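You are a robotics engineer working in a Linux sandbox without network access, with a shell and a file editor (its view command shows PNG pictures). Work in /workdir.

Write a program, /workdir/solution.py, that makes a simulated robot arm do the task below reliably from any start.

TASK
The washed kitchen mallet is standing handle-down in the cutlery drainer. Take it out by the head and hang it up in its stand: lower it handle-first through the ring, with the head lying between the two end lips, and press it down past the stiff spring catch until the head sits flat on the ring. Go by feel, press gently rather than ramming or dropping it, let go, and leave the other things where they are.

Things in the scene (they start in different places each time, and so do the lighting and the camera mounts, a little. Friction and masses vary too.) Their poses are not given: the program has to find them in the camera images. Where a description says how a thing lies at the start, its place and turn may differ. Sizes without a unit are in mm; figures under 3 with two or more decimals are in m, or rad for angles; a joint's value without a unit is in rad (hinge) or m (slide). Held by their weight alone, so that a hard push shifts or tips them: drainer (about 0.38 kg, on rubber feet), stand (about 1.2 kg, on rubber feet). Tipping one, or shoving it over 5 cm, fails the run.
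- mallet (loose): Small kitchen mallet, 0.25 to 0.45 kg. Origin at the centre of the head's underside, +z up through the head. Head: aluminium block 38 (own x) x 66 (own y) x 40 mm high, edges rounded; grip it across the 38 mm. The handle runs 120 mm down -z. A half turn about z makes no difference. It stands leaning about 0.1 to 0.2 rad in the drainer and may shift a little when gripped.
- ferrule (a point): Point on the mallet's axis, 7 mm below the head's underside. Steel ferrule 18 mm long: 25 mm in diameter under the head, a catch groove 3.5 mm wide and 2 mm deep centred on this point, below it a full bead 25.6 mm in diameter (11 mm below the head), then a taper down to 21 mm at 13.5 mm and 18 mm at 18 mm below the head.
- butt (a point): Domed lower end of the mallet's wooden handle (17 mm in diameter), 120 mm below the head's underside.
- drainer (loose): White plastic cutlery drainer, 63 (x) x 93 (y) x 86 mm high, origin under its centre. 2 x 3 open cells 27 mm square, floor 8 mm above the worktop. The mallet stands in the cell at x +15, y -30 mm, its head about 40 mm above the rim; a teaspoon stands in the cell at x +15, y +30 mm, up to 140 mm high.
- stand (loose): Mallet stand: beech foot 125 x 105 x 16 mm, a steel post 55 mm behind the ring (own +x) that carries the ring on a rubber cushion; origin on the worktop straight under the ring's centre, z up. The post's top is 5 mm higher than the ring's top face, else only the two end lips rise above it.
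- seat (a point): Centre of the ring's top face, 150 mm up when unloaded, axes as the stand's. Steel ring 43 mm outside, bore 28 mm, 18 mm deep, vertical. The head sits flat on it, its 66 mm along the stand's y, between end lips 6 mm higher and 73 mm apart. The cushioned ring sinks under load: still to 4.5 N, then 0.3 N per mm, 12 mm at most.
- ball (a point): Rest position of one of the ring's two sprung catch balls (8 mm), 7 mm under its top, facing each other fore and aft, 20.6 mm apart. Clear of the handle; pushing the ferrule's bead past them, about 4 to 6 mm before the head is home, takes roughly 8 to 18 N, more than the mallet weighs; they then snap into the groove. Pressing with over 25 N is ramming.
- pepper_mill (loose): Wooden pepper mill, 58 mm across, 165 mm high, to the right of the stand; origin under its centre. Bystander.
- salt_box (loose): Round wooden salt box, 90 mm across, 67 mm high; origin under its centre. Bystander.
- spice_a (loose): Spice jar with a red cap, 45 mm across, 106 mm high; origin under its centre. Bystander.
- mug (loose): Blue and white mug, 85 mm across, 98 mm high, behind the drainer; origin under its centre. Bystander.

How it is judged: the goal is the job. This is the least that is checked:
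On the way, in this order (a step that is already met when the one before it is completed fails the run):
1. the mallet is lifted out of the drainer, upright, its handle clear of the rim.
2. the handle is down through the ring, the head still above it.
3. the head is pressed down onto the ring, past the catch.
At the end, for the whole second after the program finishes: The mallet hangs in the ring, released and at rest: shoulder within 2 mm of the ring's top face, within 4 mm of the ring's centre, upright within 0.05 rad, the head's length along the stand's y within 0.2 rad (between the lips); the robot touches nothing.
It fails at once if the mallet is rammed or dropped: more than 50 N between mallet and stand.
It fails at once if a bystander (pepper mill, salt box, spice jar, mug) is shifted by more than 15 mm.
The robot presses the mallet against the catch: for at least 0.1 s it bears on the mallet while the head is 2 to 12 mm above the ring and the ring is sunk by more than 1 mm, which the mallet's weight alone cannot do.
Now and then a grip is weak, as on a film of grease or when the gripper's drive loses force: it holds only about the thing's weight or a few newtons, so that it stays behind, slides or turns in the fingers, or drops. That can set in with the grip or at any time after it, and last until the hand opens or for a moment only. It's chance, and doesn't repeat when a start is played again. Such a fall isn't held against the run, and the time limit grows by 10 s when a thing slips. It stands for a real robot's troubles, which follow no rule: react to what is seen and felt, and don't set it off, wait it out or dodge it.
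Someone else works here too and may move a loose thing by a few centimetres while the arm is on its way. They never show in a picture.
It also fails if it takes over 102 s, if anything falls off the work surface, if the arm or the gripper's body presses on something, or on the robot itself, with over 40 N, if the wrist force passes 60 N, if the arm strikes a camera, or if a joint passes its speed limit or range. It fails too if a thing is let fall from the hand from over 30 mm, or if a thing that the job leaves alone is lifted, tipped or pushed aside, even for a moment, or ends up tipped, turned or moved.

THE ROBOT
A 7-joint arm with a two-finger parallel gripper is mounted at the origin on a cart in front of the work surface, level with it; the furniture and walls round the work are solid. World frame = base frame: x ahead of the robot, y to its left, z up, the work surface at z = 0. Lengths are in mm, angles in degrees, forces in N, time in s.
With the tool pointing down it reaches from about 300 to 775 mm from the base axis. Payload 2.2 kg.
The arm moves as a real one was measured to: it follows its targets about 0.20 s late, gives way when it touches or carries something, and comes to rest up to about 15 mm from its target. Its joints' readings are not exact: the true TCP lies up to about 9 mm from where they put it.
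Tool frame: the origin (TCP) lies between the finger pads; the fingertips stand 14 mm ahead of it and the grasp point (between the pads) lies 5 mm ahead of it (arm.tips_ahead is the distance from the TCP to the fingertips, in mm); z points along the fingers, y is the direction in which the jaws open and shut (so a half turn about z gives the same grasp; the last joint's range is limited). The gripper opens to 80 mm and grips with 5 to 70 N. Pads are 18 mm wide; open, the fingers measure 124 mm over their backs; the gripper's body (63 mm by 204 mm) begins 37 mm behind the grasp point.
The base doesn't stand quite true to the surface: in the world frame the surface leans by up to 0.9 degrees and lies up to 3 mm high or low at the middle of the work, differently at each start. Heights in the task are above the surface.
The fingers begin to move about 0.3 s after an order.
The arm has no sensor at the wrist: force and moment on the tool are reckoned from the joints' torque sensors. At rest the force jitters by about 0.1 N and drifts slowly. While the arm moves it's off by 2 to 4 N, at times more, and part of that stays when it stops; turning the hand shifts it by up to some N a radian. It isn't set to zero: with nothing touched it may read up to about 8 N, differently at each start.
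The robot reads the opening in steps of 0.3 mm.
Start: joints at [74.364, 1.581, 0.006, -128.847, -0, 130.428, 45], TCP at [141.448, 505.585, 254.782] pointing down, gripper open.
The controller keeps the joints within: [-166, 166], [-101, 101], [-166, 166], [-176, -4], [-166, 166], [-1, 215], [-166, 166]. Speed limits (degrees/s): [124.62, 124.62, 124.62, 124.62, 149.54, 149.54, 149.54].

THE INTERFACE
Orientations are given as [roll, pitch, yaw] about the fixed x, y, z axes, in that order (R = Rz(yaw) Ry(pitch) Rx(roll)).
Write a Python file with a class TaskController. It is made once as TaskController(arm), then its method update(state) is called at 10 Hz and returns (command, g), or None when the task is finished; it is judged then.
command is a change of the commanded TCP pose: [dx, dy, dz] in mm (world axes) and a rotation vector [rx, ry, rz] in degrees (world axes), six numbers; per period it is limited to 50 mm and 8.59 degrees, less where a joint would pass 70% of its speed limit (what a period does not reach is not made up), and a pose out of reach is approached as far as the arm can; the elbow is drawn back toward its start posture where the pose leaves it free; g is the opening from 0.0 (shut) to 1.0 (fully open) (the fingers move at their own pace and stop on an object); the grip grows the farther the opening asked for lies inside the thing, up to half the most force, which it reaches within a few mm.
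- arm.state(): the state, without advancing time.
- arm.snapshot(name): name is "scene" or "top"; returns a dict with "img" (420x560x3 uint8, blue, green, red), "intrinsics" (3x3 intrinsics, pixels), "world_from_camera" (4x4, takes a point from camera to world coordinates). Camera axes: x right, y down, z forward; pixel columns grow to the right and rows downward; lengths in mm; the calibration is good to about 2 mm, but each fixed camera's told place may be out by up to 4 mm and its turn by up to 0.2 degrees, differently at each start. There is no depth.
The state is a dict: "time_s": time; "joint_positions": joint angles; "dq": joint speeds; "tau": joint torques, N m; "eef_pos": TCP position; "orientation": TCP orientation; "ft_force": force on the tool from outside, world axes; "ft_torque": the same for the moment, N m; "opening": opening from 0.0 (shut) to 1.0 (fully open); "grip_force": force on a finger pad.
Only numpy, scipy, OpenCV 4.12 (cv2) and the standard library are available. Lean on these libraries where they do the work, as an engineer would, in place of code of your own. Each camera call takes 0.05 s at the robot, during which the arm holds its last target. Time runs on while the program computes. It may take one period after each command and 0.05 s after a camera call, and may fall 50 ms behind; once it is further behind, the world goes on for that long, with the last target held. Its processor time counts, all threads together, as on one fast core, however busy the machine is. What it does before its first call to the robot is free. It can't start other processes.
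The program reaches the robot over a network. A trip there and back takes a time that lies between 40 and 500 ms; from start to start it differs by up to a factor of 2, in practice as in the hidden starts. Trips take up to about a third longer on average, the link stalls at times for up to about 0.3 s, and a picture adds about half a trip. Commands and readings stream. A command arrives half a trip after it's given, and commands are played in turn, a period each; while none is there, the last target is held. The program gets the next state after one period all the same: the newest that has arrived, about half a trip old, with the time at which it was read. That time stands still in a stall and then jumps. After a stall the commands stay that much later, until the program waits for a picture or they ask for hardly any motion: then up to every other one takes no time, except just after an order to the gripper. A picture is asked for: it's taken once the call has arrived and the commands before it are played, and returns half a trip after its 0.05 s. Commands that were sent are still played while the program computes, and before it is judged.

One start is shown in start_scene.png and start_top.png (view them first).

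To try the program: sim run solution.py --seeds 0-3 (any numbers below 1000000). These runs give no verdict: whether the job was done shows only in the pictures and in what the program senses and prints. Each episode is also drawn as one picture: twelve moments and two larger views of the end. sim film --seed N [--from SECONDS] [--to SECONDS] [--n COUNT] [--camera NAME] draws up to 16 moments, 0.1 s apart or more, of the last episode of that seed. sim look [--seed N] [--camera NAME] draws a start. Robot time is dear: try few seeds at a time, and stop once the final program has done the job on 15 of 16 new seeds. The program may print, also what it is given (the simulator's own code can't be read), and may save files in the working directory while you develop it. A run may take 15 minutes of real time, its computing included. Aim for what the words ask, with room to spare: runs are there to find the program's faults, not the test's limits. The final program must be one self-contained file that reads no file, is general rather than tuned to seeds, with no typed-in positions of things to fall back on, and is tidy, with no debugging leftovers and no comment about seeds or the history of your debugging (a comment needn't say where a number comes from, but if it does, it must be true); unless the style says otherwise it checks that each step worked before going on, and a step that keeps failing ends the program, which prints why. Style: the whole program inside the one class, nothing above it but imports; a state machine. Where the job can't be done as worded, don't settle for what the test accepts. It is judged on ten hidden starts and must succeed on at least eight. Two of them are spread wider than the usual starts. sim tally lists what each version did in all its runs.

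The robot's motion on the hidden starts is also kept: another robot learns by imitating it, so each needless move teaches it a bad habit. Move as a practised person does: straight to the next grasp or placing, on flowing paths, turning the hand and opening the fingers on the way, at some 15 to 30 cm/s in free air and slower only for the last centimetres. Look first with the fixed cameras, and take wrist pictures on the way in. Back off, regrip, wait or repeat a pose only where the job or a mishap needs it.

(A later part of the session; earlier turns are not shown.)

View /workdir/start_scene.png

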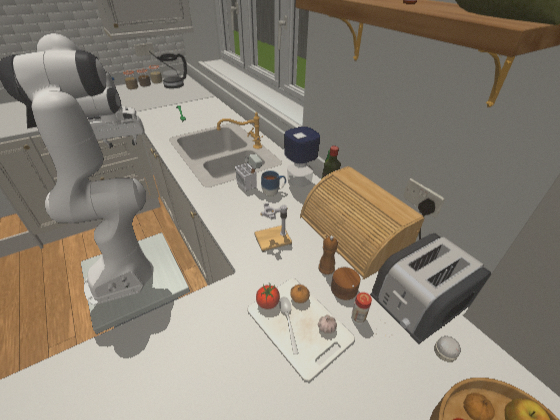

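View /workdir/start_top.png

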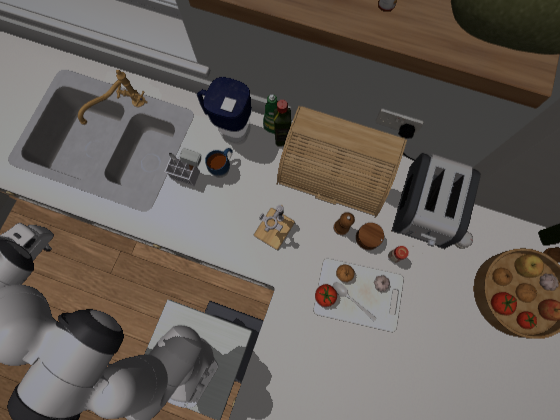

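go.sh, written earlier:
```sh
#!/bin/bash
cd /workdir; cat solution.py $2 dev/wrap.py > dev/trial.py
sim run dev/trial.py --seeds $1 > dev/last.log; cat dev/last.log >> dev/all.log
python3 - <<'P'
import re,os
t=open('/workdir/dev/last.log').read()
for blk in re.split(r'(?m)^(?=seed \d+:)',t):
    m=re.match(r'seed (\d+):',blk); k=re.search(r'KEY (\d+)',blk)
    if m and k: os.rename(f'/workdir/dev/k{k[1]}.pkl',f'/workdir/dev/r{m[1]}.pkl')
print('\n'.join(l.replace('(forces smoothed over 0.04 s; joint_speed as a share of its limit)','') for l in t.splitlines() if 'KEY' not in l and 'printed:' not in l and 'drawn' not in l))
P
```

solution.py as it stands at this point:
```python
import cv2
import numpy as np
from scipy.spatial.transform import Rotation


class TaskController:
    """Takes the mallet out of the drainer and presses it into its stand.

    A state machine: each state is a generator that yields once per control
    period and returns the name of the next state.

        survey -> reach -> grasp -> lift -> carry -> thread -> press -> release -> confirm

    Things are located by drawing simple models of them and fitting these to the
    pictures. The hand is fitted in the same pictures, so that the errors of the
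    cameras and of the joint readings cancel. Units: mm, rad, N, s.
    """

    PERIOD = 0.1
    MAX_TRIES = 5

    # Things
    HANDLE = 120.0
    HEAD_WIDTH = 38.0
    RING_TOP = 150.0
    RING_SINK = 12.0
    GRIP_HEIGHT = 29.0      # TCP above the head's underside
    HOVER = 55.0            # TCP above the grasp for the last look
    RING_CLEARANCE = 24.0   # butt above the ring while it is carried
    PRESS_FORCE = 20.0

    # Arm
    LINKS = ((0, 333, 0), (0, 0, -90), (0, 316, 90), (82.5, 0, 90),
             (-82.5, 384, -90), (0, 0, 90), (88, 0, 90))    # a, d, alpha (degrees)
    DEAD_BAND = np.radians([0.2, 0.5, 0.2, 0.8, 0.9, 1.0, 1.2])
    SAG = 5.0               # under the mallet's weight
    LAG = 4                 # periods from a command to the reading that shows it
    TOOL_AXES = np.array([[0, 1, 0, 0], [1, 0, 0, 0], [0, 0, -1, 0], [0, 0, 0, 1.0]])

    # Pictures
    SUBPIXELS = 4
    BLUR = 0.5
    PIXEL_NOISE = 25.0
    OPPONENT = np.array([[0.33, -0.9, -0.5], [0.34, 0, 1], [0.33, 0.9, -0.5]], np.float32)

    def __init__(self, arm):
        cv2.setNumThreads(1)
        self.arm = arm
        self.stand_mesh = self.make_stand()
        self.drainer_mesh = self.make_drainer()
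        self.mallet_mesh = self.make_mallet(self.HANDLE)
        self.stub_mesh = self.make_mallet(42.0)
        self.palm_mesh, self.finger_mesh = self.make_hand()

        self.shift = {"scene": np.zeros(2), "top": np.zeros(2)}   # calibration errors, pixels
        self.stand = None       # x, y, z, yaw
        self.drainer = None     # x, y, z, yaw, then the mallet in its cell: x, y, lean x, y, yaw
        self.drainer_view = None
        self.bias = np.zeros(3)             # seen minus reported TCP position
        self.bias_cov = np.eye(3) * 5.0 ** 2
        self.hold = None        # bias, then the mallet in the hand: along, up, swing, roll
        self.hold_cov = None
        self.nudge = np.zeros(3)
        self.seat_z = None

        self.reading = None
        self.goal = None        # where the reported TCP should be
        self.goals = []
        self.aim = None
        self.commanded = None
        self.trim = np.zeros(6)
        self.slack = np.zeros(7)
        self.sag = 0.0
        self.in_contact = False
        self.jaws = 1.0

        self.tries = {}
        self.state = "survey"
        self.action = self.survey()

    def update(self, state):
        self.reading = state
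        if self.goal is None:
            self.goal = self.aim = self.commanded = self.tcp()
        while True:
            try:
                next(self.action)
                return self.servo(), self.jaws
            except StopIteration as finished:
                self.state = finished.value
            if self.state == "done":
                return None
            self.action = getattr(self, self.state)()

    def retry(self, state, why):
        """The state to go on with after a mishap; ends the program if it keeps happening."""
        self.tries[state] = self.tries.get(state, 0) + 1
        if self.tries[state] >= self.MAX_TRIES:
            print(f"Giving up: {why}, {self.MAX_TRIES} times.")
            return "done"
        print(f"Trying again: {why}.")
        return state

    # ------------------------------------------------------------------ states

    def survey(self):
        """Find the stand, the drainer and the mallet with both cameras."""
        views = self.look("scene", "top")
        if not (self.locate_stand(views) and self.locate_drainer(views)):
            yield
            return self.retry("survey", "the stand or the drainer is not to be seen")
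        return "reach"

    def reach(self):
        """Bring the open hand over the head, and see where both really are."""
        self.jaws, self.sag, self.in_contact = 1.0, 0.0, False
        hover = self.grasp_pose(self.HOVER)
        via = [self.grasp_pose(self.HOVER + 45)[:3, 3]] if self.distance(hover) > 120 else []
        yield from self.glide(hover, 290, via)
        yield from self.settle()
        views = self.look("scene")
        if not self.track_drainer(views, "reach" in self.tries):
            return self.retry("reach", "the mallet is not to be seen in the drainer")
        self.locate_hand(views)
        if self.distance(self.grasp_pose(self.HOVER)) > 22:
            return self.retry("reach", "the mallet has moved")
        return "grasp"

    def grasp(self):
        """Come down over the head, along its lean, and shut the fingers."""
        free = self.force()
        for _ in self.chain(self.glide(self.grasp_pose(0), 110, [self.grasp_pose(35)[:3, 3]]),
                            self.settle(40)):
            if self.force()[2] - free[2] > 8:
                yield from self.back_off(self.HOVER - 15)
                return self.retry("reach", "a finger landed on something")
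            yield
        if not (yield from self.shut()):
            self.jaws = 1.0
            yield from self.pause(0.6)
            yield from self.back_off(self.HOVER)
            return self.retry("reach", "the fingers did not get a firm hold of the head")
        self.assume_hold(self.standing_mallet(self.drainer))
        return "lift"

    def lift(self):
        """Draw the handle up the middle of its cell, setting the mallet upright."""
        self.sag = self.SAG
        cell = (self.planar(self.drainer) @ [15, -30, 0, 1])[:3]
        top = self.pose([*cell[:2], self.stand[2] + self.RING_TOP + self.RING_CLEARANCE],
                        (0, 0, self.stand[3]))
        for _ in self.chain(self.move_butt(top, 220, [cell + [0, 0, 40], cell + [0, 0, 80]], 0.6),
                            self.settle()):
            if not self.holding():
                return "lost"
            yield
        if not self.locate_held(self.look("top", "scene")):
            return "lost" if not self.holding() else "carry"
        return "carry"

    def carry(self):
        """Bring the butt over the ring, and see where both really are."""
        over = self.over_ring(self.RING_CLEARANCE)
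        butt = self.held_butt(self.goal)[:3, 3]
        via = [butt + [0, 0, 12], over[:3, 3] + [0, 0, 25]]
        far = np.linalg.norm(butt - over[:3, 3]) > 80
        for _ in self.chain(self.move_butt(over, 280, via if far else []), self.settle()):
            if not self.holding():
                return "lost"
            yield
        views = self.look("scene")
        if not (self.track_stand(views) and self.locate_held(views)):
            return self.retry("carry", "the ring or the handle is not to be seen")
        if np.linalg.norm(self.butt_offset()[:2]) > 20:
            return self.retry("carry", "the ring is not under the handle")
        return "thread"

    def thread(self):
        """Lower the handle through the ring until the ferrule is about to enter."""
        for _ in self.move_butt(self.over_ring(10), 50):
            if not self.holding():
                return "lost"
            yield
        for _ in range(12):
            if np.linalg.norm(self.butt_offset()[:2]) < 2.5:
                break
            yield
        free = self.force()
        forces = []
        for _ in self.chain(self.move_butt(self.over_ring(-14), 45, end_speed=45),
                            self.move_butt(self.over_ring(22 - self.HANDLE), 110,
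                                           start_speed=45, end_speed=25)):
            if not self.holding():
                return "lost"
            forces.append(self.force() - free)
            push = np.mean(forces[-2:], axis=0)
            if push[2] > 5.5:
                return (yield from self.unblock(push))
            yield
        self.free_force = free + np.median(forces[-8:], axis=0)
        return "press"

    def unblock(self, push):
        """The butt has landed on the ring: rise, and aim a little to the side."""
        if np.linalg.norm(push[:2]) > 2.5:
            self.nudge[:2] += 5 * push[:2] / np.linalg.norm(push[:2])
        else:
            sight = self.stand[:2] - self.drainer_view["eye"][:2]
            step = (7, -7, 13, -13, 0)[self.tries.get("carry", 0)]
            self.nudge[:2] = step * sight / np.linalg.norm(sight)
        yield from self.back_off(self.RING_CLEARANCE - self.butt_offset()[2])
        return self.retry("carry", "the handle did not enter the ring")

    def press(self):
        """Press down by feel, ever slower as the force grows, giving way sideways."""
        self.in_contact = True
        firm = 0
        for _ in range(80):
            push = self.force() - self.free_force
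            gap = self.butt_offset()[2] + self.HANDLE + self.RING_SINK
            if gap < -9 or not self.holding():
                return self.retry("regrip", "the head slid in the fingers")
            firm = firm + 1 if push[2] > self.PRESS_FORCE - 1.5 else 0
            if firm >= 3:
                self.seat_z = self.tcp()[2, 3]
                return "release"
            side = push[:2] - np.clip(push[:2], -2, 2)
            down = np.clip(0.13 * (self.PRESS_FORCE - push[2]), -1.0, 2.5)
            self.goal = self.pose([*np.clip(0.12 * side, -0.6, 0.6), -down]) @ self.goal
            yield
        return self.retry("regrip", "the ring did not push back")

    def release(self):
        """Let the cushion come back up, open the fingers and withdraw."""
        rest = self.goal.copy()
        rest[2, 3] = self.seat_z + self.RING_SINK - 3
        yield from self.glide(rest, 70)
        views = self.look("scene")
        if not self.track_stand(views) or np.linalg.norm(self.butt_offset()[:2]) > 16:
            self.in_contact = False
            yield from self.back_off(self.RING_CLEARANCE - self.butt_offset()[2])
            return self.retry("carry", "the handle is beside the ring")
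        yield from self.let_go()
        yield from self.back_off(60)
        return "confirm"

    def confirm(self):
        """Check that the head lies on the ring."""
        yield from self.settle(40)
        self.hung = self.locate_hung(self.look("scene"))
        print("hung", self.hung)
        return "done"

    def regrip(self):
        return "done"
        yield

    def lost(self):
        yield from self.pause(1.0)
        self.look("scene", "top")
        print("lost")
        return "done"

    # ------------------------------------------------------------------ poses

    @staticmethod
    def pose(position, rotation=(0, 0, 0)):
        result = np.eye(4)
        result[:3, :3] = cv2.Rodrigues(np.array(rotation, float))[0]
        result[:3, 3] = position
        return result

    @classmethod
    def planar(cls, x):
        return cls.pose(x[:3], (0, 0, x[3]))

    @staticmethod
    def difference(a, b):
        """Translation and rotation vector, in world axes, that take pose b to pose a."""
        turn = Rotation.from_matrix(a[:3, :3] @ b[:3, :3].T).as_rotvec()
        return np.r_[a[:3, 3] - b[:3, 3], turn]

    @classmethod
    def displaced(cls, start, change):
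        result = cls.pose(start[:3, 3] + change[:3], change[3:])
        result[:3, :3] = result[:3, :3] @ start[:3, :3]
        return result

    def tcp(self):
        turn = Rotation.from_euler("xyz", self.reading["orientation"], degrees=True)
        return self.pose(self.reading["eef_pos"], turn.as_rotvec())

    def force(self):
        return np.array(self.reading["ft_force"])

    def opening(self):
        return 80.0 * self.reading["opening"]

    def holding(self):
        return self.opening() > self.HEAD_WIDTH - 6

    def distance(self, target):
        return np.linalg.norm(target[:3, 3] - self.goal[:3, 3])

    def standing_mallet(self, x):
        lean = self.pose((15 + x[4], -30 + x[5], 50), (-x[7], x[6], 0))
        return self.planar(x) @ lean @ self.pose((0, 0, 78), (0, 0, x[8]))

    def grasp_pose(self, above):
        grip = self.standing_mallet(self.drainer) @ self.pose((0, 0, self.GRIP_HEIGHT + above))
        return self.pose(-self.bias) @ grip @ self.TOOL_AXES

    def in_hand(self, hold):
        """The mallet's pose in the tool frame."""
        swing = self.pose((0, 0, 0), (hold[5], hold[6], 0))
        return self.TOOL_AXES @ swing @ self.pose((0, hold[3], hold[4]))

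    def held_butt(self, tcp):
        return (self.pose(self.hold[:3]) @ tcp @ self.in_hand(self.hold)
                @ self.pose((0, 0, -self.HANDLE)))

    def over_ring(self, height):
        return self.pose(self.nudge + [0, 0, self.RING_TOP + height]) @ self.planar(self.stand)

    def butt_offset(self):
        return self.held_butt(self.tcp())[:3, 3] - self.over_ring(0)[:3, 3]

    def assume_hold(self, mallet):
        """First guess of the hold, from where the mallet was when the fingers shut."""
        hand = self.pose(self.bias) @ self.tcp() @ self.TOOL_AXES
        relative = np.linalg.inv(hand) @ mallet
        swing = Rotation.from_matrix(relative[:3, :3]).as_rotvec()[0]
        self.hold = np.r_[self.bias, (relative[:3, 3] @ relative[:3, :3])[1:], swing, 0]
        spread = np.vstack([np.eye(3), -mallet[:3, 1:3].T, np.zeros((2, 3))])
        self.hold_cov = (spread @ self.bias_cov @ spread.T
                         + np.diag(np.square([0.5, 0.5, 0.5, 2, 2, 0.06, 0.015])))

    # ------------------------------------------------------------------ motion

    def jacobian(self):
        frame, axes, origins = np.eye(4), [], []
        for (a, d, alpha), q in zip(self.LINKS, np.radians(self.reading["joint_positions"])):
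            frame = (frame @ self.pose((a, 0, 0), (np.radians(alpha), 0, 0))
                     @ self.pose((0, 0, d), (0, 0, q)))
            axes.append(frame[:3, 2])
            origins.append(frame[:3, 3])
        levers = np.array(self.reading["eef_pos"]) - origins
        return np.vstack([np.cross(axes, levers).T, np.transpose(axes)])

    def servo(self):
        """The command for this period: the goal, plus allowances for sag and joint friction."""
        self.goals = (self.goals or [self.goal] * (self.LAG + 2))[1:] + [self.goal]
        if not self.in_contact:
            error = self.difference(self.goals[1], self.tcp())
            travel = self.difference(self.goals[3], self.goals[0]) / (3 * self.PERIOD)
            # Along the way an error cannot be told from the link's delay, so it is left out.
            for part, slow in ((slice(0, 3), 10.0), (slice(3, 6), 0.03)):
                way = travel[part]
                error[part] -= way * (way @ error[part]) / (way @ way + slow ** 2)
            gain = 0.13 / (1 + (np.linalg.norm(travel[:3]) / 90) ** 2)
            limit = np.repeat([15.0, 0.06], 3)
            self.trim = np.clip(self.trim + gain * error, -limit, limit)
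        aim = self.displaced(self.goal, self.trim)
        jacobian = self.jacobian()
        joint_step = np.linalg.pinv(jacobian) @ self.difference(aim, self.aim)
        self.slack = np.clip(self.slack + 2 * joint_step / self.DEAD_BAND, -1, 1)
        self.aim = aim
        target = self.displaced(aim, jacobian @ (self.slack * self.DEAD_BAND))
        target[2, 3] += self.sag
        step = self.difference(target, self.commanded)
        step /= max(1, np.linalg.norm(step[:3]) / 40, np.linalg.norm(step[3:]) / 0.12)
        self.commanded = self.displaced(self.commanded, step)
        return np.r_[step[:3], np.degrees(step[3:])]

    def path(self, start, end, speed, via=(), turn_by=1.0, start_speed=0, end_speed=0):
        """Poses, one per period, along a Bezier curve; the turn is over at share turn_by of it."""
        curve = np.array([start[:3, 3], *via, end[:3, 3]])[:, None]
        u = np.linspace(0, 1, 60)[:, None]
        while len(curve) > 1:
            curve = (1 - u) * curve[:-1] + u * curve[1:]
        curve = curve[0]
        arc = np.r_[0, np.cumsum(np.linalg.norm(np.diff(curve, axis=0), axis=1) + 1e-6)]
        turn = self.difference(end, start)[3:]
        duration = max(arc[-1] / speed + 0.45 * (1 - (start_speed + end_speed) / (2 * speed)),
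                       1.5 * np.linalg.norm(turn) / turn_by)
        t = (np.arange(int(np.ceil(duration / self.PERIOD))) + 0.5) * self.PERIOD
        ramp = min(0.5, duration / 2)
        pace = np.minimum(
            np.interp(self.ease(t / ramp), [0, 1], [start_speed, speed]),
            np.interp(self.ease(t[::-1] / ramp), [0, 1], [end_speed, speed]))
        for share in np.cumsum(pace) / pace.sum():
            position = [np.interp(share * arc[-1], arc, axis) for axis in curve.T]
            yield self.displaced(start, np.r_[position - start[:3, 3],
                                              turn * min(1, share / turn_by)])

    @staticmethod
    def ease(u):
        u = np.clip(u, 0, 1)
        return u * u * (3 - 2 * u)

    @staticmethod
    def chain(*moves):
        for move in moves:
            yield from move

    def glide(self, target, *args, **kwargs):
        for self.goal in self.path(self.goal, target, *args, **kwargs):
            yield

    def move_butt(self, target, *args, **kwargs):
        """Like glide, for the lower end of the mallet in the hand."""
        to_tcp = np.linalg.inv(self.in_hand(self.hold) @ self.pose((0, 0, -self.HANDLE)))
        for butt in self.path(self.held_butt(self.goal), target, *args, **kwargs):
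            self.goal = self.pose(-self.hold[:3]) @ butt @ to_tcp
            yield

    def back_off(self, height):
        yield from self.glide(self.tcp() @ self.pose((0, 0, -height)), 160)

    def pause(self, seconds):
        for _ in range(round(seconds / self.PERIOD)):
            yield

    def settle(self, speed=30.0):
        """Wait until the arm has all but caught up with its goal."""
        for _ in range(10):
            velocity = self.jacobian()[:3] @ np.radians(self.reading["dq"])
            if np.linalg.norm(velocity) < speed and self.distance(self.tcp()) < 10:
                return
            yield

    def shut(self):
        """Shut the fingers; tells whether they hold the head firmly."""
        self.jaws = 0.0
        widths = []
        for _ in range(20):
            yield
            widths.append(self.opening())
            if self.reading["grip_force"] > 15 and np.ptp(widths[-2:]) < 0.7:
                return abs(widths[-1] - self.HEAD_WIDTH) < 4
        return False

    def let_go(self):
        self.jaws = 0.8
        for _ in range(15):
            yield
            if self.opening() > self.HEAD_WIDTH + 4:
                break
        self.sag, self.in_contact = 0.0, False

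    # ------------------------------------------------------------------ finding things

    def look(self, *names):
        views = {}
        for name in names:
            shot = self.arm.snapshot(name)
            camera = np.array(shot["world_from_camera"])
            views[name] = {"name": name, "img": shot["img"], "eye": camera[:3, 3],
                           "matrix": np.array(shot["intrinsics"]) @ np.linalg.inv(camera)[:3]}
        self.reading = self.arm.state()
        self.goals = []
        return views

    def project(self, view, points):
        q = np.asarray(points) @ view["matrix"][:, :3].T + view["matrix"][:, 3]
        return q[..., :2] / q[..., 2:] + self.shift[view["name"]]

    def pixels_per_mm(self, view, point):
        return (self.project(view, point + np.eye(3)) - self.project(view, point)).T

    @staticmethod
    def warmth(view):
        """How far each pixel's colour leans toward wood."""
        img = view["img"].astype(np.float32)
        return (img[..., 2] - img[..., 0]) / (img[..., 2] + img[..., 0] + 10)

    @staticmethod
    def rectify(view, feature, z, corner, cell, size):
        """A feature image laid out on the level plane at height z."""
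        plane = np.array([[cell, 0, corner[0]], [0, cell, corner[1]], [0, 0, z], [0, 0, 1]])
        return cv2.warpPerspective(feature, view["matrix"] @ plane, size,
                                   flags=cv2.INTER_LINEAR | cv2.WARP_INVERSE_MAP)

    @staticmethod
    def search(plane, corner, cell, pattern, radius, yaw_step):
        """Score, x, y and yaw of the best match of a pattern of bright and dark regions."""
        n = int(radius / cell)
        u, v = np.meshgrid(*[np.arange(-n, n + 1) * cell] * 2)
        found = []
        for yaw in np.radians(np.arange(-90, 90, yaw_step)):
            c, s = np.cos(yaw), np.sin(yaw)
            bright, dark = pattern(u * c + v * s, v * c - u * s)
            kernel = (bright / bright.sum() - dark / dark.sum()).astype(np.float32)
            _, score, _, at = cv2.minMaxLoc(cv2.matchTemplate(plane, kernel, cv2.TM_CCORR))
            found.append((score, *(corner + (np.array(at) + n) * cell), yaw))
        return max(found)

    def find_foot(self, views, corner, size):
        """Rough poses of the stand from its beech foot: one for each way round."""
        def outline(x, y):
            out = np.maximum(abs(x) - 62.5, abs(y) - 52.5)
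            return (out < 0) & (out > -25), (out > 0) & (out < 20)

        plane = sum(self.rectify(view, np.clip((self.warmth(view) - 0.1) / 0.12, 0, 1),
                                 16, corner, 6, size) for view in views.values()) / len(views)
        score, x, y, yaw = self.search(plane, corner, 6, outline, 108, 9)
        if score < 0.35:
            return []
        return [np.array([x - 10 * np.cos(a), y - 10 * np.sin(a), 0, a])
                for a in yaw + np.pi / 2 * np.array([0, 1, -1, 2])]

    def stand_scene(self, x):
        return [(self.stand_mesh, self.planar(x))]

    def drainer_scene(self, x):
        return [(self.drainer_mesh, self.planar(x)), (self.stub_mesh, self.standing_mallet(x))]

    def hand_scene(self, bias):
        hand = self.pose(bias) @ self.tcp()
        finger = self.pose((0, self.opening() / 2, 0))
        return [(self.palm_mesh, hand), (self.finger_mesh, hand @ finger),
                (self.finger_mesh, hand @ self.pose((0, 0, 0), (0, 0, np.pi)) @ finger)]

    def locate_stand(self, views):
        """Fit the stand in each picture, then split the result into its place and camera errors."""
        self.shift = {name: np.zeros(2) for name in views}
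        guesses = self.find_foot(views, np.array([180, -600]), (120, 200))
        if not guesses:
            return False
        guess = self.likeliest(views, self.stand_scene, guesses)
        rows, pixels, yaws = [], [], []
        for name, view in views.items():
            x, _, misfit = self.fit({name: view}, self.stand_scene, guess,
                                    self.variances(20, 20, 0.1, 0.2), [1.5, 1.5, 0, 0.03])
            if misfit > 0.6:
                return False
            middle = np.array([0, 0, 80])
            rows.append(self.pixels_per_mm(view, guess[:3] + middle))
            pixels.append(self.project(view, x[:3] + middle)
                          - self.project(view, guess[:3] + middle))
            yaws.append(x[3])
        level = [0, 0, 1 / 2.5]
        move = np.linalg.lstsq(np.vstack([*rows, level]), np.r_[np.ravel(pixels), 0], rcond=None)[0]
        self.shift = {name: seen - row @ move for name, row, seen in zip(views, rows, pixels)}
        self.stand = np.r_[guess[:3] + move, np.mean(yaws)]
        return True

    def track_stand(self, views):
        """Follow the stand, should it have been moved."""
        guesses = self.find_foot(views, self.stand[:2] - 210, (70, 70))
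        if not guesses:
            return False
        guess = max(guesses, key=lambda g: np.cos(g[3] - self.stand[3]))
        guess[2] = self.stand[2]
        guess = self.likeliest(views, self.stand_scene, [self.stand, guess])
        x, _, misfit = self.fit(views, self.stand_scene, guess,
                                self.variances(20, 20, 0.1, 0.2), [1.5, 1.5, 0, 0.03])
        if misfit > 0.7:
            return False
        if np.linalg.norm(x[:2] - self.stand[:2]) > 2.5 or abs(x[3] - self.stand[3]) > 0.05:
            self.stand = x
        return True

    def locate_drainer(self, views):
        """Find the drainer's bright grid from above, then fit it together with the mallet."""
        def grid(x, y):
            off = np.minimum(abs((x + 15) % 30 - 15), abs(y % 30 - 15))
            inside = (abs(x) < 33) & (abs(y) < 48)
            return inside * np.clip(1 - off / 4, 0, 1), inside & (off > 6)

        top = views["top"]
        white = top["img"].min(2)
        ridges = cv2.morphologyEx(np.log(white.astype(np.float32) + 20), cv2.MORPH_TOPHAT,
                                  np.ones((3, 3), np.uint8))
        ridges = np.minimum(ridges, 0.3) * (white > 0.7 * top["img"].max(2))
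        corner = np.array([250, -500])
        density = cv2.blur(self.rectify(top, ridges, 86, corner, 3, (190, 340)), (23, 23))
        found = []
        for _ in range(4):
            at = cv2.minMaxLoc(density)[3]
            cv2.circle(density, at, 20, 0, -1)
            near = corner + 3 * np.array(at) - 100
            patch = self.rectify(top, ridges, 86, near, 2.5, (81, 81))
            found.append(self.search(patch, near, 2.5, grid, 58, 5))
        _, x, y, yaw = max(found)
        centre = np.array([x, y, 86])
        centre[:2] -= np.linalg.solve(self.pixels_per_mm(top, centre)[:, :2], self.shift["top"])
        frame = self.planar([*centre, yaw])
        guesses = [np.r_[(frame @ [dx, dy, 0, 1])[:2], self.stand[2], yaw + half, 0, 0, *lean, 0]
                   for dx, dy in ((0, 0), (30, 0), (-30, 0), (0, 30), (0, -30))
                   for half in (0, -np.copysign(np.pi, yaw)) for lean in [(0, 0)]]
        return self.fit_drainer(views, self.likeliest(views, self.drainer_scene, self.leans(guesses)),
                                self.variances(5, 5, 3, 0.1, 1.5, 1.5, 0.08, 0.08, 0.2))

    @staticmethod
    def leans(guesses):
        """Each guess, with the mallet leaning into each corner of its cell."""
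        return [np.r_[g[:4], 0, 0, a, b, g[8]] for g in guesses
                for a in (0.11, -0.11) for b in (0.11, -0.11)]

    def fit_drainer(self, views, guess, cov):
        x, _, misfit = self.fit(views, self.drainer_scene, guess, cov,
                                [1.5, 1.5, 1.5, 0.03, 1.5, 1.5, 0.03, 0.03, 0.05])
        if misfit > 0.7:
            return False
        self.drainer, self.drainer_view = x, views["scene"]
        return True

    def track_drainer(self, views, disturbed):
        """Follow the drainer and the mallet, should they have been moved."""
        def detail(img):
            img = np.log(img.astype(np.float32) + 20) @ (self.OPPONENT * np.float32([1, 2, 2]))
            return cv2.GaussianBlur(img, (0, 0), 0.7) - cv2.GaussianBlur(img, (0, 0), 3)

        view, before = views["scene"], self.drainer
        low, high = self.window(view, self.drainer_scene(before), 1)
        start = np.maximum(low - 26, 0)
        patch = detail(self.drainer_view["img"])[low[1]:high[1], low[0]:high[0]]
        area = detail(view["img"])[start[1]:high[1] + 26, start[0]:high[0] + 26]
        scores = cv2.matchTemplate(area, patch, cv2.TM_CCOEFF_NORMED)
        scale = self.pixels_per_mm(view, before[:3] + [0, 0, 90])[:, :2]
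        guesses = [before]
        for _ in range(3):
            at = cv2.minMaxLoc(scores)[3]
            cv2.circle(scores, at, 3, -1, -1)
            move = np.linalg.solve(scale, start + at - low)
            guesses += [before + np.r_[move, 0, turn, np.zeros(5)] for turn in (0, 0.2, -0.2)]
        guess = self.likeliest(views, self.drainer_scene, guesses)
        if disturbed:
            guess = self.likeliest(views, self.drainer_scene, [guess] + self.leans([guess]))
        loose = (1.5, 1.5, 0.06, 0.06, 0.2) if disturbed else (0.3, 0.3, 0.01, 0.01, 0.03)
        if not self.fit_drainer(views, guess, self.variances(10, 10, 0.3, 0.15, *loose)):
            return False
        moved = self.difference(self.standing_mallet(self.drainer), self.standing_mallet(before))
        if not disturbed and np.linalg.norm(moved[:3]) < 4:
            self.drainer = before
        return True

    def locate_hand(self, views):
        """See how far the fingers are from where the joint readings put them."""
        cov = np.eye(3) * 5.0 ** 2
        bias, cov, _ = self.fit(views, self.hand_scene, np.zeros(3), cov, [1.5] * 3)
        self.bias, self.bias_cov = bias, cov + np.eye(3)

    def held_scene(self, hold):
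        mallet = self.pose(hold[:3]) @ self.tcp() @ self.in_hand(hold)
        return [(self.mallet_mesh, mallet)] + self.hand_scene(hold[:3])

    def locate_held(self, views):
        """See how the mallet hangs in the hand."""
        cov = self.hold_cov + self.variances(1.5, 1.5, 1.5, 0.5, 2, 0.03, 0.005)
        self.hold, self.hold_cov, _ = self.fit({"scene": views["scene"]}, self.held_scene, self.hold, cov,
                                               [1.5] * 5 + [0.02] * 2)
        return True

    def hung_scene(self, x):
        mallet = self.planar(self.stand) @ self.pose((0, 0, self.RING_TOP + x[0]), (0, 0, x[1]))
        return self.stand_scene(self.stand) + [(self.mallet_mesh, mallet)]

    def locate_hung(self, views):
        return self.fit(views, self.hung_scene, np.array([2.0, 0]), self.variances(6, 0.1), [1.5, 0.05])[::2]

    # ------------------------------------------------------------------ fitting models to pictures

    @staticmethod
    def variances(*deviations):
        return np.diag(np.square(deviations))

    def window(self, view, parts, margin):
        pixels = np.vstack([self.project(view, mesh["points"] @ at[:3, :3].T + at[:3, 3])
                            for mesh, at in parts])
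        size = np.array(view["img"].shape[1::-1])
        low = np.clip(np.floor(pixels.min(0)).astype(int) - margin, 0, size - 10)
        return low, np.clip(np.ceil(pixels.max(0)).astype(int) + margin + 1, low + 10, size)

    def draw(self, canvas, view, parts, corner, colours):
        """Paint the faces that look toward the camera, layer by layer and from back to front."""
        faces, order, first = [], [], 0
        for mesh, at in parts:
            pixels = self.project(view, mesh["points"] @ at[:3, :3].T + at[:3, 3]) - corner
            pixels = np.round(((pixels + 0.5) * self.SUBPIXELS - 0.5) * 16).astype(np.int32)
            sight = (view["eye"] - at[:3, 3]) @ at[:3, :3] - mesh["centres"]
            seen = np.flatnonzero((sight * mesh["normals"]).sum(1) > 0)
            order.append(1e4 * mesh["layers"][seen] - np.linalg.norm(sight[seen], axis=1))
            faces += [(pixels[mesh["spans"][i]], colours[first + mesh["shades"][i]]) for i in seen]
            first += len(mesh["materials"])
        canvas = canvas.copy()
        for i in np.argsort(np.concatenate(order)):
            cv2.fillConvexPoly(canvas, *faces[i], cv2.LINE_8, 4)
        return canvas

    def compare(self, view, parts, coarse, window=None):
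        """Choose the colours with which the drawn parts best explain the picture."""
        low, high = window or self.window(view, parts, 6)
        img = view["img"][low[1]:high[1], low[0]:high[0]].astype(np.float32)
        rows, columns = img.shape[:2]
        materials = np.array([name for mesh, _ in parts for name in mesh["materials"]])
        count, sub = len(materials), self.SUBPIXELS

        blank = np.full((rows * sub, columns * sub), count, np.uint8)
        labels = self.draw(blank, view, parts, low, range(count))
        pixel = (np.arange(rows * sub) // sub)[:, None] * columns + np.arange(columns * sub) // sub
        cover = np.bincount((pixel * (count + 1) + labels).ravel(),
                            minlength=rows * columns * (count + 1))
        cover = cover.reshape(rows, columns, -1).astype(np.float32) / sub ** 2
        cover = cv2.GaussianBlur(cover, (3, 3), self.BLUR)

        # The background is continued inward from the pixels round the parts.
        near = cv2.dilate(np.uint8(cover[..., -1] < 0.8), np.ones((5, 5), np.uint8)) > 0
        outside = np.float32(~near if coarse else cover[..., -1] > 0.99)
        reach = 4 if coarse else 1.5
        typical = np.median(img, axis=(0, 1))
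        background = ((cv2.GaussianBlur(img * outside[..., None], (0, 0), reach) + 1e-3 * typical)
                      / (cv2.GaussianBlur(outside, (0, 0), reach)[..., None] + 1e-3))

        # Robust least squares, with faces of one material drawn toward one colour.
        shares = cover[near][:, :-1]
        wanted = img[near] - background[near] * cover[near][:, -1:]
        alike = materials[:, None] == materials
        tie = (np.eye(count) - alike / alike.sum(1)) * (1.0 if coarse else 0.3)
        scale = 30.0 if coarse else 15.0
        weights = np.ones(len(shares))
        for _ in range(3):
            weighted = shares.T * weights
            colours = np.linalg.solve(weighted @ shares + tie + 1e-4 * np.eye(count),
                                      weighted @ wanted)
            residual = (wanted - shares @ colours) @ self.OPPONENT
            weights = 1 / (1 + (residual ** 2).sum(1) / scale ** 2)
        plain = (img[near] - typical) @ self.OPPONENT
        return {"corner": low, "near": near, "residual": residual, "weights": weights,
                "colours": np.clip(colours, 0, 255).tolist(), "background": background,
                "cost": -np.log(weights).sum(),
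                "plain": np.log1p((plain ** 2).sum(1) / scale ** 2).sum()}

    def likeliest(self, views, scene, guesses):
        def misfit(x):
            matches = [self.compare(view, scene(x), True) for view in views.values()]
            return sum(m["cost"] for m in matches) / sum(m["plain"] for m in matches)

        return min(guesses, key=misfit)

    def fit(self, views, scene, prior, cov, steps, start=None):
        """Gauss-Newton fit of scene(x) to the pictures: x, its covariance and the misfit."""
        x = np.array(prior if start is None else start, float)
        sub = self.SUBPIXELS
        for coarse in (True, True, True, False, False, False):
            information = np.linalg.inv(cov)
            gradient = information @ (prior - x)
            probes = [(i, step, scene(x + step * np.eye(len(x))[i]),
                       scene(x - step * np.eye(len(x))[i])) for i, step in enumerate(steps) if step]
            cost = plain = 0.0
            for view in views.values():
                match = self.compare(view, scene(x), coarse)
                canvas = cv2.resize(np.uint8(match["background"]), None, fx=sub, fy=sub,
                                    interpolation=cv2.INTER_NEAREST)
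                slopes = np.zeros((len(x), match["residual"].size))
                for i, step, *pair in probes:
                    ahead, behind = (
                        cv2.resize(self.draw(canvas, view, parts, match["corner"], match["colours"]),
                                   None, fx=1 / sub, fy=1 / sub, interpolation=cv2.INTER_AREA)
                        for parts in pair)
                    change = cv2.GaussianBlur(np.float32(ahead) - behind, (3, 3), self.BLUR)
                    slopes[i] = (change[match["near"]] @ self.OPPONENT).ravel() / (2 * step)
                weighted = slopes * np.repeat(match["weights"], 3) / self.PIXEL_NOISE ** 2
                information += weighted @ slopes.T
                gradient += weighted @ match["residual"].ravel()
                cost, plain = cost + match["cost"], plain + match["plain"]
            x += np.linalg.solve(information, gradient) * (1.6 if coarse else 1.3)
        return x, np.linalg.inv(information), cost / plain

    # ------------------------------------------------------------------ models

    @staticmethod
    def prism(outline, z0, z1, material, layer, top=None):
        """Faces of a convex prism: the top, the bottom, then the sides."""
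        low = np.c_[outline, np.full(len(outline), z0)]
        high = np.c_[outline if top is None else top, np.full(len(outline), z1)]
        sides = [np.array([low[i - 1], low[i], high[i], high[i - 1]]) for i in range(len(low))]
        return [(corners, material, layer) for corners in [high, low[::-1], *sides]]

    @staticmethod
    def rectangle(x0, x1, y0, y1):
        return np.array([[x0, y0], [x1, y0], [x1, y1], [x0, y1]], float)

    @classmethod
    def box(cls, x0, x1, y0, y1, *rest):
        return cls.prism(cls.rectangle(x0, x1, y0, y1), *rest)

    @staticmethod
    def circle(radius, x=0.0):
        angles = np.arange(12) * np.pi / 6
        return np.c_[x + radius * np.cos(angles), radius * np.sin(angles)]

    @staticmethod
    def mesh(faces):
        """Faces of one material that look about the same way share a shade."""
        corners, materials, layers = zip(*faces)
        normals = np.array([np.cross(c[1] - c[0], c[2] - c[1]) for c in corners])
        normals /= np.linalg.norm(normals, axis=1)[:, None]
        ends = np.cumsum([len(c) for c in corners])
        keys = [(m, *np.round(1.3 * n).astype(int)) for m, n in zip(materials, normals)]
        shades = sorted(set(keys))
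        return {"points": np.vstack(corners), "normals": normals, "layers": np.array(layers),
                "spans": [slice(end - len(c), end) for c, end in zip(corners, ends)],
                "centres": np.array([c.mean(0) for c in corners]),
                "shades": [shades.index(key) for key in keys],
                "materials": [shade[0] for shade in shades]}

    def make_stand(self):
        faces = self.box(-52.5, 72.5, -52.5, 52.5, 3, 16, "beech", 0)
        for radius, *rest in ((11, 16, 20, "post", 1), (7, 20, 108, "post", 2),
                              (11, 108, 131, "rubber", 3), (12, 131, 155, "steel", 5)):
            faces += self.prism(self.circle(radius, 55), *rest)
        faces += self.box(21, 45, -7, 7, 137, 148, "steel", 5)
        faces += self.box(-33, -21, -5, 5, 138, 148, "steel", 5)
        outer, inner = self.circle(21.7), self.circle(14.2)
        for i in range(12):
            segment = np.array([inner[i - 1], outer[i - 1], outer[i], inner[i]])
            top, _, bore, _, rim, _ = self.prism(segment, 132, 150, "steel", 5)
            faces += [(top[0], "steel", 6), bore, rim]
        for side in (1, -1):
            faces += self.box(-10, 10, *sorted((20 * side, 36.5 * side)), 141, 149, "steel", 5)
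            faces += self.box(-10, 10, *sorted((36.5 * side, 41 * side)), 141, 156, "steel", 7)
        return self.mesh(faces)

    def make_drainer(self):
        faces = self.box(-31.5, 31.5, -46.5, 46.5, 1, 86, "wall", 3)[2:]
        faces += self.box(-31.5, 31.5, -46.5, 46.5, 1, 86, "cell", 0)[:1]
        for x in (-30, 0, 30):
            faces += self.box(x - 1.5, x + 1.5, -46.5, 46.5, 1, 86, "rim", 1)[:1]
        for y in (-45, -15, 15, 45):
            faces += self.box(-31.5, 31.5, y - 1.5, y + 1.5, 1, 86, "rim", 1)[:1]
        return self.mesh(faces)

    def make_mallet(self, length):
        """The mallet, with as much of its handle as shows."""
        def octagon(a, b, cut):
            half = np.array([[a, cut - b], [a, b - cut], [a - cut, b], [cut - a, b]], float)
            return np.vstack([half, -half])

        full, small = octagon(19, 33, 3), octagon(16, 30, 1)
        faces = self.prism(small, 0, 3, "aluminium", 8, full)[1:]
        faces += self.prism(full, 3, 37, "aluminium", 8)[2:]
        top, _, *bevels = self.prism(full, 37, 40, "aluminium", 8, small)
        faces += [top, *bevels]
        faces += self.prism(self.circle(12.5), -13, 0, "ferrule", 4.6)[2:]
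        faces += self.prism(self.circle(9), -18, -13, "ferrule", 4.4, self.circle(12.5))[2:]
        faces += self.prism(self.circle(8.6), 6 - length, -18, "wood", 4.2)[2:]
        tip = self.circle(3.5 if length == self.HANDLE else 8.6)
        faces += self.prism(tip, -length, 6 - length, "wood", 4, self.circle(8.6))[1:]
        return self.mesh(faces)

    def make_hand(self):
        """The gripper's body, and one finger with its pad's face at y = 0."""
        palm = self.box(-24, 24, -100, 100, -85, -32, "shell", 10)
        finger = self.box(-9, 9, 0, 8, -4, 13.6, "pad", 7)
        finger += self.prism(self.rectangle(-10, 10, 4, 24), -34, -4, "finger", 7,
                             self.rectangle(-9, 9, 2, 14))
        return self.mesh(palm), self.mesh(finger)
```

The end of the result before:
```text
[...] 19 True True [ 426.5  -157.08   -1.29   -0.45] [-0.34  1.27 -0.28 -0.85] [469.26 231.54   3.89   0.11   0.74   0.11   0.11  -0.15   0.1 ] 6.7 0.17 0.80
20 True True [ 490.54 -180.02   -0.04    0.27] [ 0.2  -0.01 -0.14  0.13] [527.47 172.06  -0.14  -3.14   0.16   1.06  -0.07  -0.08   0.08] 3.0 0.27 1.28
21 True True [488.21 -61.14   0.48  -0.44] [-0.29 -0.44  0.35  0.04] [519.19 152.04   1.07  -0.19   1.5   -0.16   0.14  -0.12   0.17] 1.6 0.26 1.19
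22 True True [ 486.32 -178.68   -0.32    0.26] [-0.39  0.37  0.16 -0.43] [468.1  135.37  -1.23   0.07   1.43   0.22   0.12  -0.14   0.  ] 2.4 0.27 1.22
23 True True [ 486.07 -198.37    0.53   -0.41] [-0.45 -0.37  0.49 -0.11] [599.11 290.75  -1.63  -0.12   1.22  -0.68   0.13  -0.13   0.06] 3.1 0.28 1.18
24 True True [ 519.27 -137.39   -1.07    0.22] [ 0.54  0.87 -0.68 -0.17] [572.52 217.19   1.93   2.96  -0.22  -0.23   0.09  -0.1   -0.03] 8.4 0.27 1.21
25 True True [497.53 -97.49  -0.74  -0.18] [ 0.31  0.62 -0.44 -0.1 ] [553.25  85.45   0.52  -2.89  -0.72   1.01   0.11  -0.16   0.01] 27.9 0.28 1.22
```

```bash
cd /workdir; python3 - <<'E'
t=open('solution.py').read()
a=t.index("        frame = self.planar([*centre, yaw])"); b=t.index("    def fit_drainer")
t=t[:a]+'''        # The grid looks alike a cell further on and half a turn round; the wooden handle decides.
        frame = self.planar([*centre, yaw])
        places = [np.r_[(frame @ [dx, dy, 0, 1])[:2], self.stand[2], yaw + half, np.zeros(5)]
                  for dx, dy in ((0, 0), (30, 0), (-30, 0), (0, 30), (0, -30))
                  for half in (0, -np.copysign(np.pi, yaw))]
        wood = {name: self.wood(view) for name, view in views.items()}

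        def handle_shows(x):
            spot = (self.planar(x) @ [15, -30, 90, 1])[:3]
            return sum(self.sample(cv2.blur(wood[name], (5, 5)), self.project(view, spot))
                       for name, view in views.items())

        place = max(places, key=handle_shows)
        guess = self.likeliest(views, self.drainer_scene, self.leans(place))
        return self.fit_drainer(views, guess, self.variances(5, 5, 3, 0.1, 1, 1, 0.08, 0.08, 0.2))

    @staticmethod
    def leans(x):
        """The drainer's pose with the mallet leaning into each corner of its cell."""
        return [np.r_[x[:4], 0, 0, a, b, x[8]] for a in (0.12, -0.12) for b in (0.12, -0.12)]

'''+t[b:]
t=t.replace("self.leans([guess])","self.leans(guess)")
t=t.replace('''    @staticmethod
    def rectify(''','''    def wood(self, view):
        """Narrow brown things, such as the handle, from 0 to 1."""
        narrow = cv2.morphologyEx(self.warmth(view), cv2.MORPH_TOPHAT, np.ones((11, 11), np.uint8))
        return np.clip((narrow - 0.05) / 0.15, 0, 1)

    @staticmethod
    def sample(image, pixels):
        return map_coordinates(image, np.reshape(pixels, (-1, 2)).T[::-1],
                               order=1).reshape(np.shape(pixels)[:-1])

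    @staticmethod
    def rectify(''')
t=t.replace("from scipy.spatial","from scipy.ndimage import map_coordinates\nfrom scipy.spatial")
open('solution.py','w').write(t)
E
export OMP_NUM_THREADS=1 OPENBLAS_NUM_THREADS=1; python3 dev/off.py; dev/go.sh 3-6
```

```text
0 True True [ 512.52 -147.46    0.32   -0.5 ] [-0.51 -0.16  0.43 -0.21] [548.41 307.85   1.41   0.23   0.17  -0.23   0.15  -0.13  -0.1 ] 2.7 0.21 0.45
1 True True [440.07 -43.49  -0.31   0.25] [ 0.8   0.11 -0.56  0.44] [421.34 283.77   1.46   0.01   0.08   0.31   0.15  -0.12   0.12] 1.2 0.19 0.46
2 True True [ 511.08 -138.38   -0.01   -0.42] [-0.89  0.24  0.54 -0.65] [458.95 290.48   3.18  -0.21   0.65  -0.28   0.13  -0.15  -0.1 ] 0.6 0.17 0.43
3 True True [ 437.55 -116.03   -0.52   -0.03] [-0.09  0.5  -0.13 -0.3 ] [451.08  65.51   0.3   -0.15   0.96  -0.26   0.11  -0.12   0.08] 6.3 0.18 0.53
4 True True [ 541.96 -175.45    0.23   -0.44] [ 0.01 -0.22  0.08  0.12] [466.67 220.32  -0.1   -0.15   0.02  -1.3    0.15  -0.12   0.1 ] 1.4 0.16 0.38
5 True True [440.32 -96.22  -0.05  -0.28] [ 0.2  -0.   -0.13  0.13] [569.15  47.35   1.32  -0.23  -0.4   -0.16   0.12  -0.16  -0.03] 4.1 0.17 0.52
6 True True [474.05 -76.67   0.65  -0.16] [-0.18 -0.62  0.33  0.24] [446.12 100.97   1.89   0.36   0.48  -0.06   0.15  -0.14  -0.01] 2.3 0.27 0.61
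7 True True [473.7   -7.18  -0.13  -0.32] [-0.31  0.21  0.12 -0.28] [532.01 264.94   4.79   0.31   0.14   0.46   0.11  -0.16   0.02] 2.5 0.25 0.62
8 True True [ 468.87 -220.3     0.22    0.12] [ 0.53 -0.34 -0.22  0.53] [548.75  43.36  -0.57  -0.12  -0.06  -0.68   0.12  -0.14   0.04] 1.6 0.26 0.62
9 True True [565.38 -89.66   0.06   0.12] [-0.88  0.18  0.61 -0.56] [444.33 183.64   2.09   0.36  -0.36  -0.33   0.14  -0.13  -0.14] 2.5 0.25 0.63
10 True True [ 517.73 -199.46    0.67   -0.38] [ 0.08 -0.63  0.22  0.37] [466.95  61.41   3.75   0.34   0.39  -0.08   0.12  -0.16   0.02] 3.6 0.25 0.55
11 True True [ 398.38 -176.42   -0.63   -0.4 ] [ 0.16  0.53 -0.34 -0.18] [531.25 105.51  -0.37   0.36  -0.23  -0.08   0.13  -0.12  -0.07] 2.0 0.18 0.43
12 True True [ 552.93 -167.48   -0.52   -0.35] [ 0.21  0.45 -0.34 -0.11] [432.98 190.76  -4.63  -0.18   0.44   0.32   0.12  -0.13   0.14] 4.1 0.17 0.40
13 True True [580.83 -35.05  -0.11  -0.3 ] [-0.46  0.22  0.26 -0.34] [596.04 123.35   2.18  -0.26   0.03   0.39   0.14  -0.12   0.28] 0.7 0.16 0.48
14 True True [523.72 -87.04  -0.12   0.19] [ 0.29  0.03 -0.21  0.16] [416.38 285.58  -0.06   0.26   0.15   0.12   0.13  -0.15  -0.1 ] 3.7 0.22 0.55
15 True True [ 514.48 -173.79   -0.73   -0.47] [ 0.57  0.53 -0.62  0.04] [465.44 213.86   5.88  -0.01   0.24  -0.04   0.12  -0.13   0.27] 4.0 0.24 0.57
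16 True True [ 520.18 -111.84    0.79   -0.22] [ 0.11 -0.82  0.22  0.46] [522.32  89.03   0.72  -0.13   0.47   0.12   0.13  -0.13   0.12] 2.4 0.23 0.58
17 True True [502.07 -57.18   0.24  -0.1 ] [ 0.27 -0.31 -0.08  0.3 ] [425.65 118.42   1.71  -0.09   0.45  -0.23   0.13  -0.13   0.14] 2.0 0.24 0.57
18 True True [496.47 -15.35  -0.62  -0.42] [ 0.65  0.47 -0.59  0.15] [575.83 154.77   3.12   0.14   0.01  -0.47   0.13  -0.1    0.19] 2.8 0.24 0.59
19 True True [ 426.5  -157.08   -1.29   -0.45] [-0.34  1.27 -0.28 -0.85] [469.27 231.67   3.61   0.11   0.38  -0.02   0.11  -0.15   0.1 ] 6.6 0.24 0.59
20 True True [ 490.54 -180.02   -0.04    0.27] [ 0.2  -0.01 -0.14  0.13] [526.92 171.81   2.78   0.01   0.13   0.18   0.14  -0.06   0.24] 2.5 0.17 0.41
21 True True [488.21 -61.14   0.48  -0.44] [-0.29 -0.44  0.35  0.04] [519.21 152.06   0.98  -0.19   0.69  -0.08   0.15  -0.12   0.19] 1.7 0.21 0.47
22 True True [ 486.32 -178.68   -0.32    0.26] [-0.39  0.37  0.16 -0.43] [468.08 135.37  -1.18   0.07   0.71   0.17   0.12  -0.14   0.01] 2.4 0.19 0.47
23 True True [ 486.07 -198.37    0.53   -0.41] [-0.45 -0.37  0.49 -0.11] [599.15 290.86  -1.97  -0.12   0.27  -0.36   0.15  -0.13   0.04] 3.1 0.20 0.44
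24 True True [ 519.27 -137.39   -1.07    0.22] [ 0.54  0.87 -0.68 -0.17] [572.8  218.04  -0.07  -0.19   0.1   -0.37   0.15  -0.14   0.1 ] 7.6 0.18 0.46
25 True True [497.53 -97.49  -0.74  -0.18] [ 0.31  0.62 -0.44 -0.1 ] [581.98  92.63   0.41   0.26  -0.3   -0.44   0.17  -0.1    0.11] 1.8 0.28 0.65
seed 3: ran (27.28 s, 0.62 s of it while the program computed)
  peaks : {'wrist_N': 28.12, 'joint_speed': 0.36}; upsets: ['stand was moved 25 mm at 3.1 s']
    reach@0.5 grasp@4.2 lift@6.7 carry@9.1 thread@11.1 Trying again: the handle did not enter the ring.
    carry@15.2 thread@16.2 press@19.1 release@22.4 confirm@25.1 hung (array([0.44562543, 0.00113161]), np.float64(0.1890987279223829))
    done@25.9 
seed 4: ran (25.02 s, 0.58 s of it while the program computed)
  peaks : {'wrist_N': 18.11, 'joint_speed': 0.53}
    reach@0.7 grasp@4.0 lift@6.5 carry@9.5 thread@12.2 press@15.7 release@19.7 confirm@22.8 hung (array([-2.11699853, -0.03029822]), np.float64(0.2762247439037493))
    done@23.6 
seed 5: ran (25.59 s, 0.64 s of it while the program computed)
  peaks : {'wrist_N': 17.36, 'joint_speed': 0.32}
    reach@0.9 grasp@5.2 lift@7.9 carry@11.1 thread@13.2 press@16.8 release@20.1 confirm@23.3 hung (array([-0.28461835, -0.02577165]), np.float64(0.2812574481893183))
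    done@24.1 
seed 6: ran (24.22 s, 0.55 s of it while the program computed)
  peaks : {'wrist_N': 22.12, 'joint_speed': 0.47}
    reach@0.6 grasp@4.6 lift@7.2 carry@10.4 thread@12.6 press@15.3 release@18.7 confirm@22.0 hung (array([-3.28086573, -0.08195702]), np.float64(0.23406445025599554))
    done@22.8 
4 run
```

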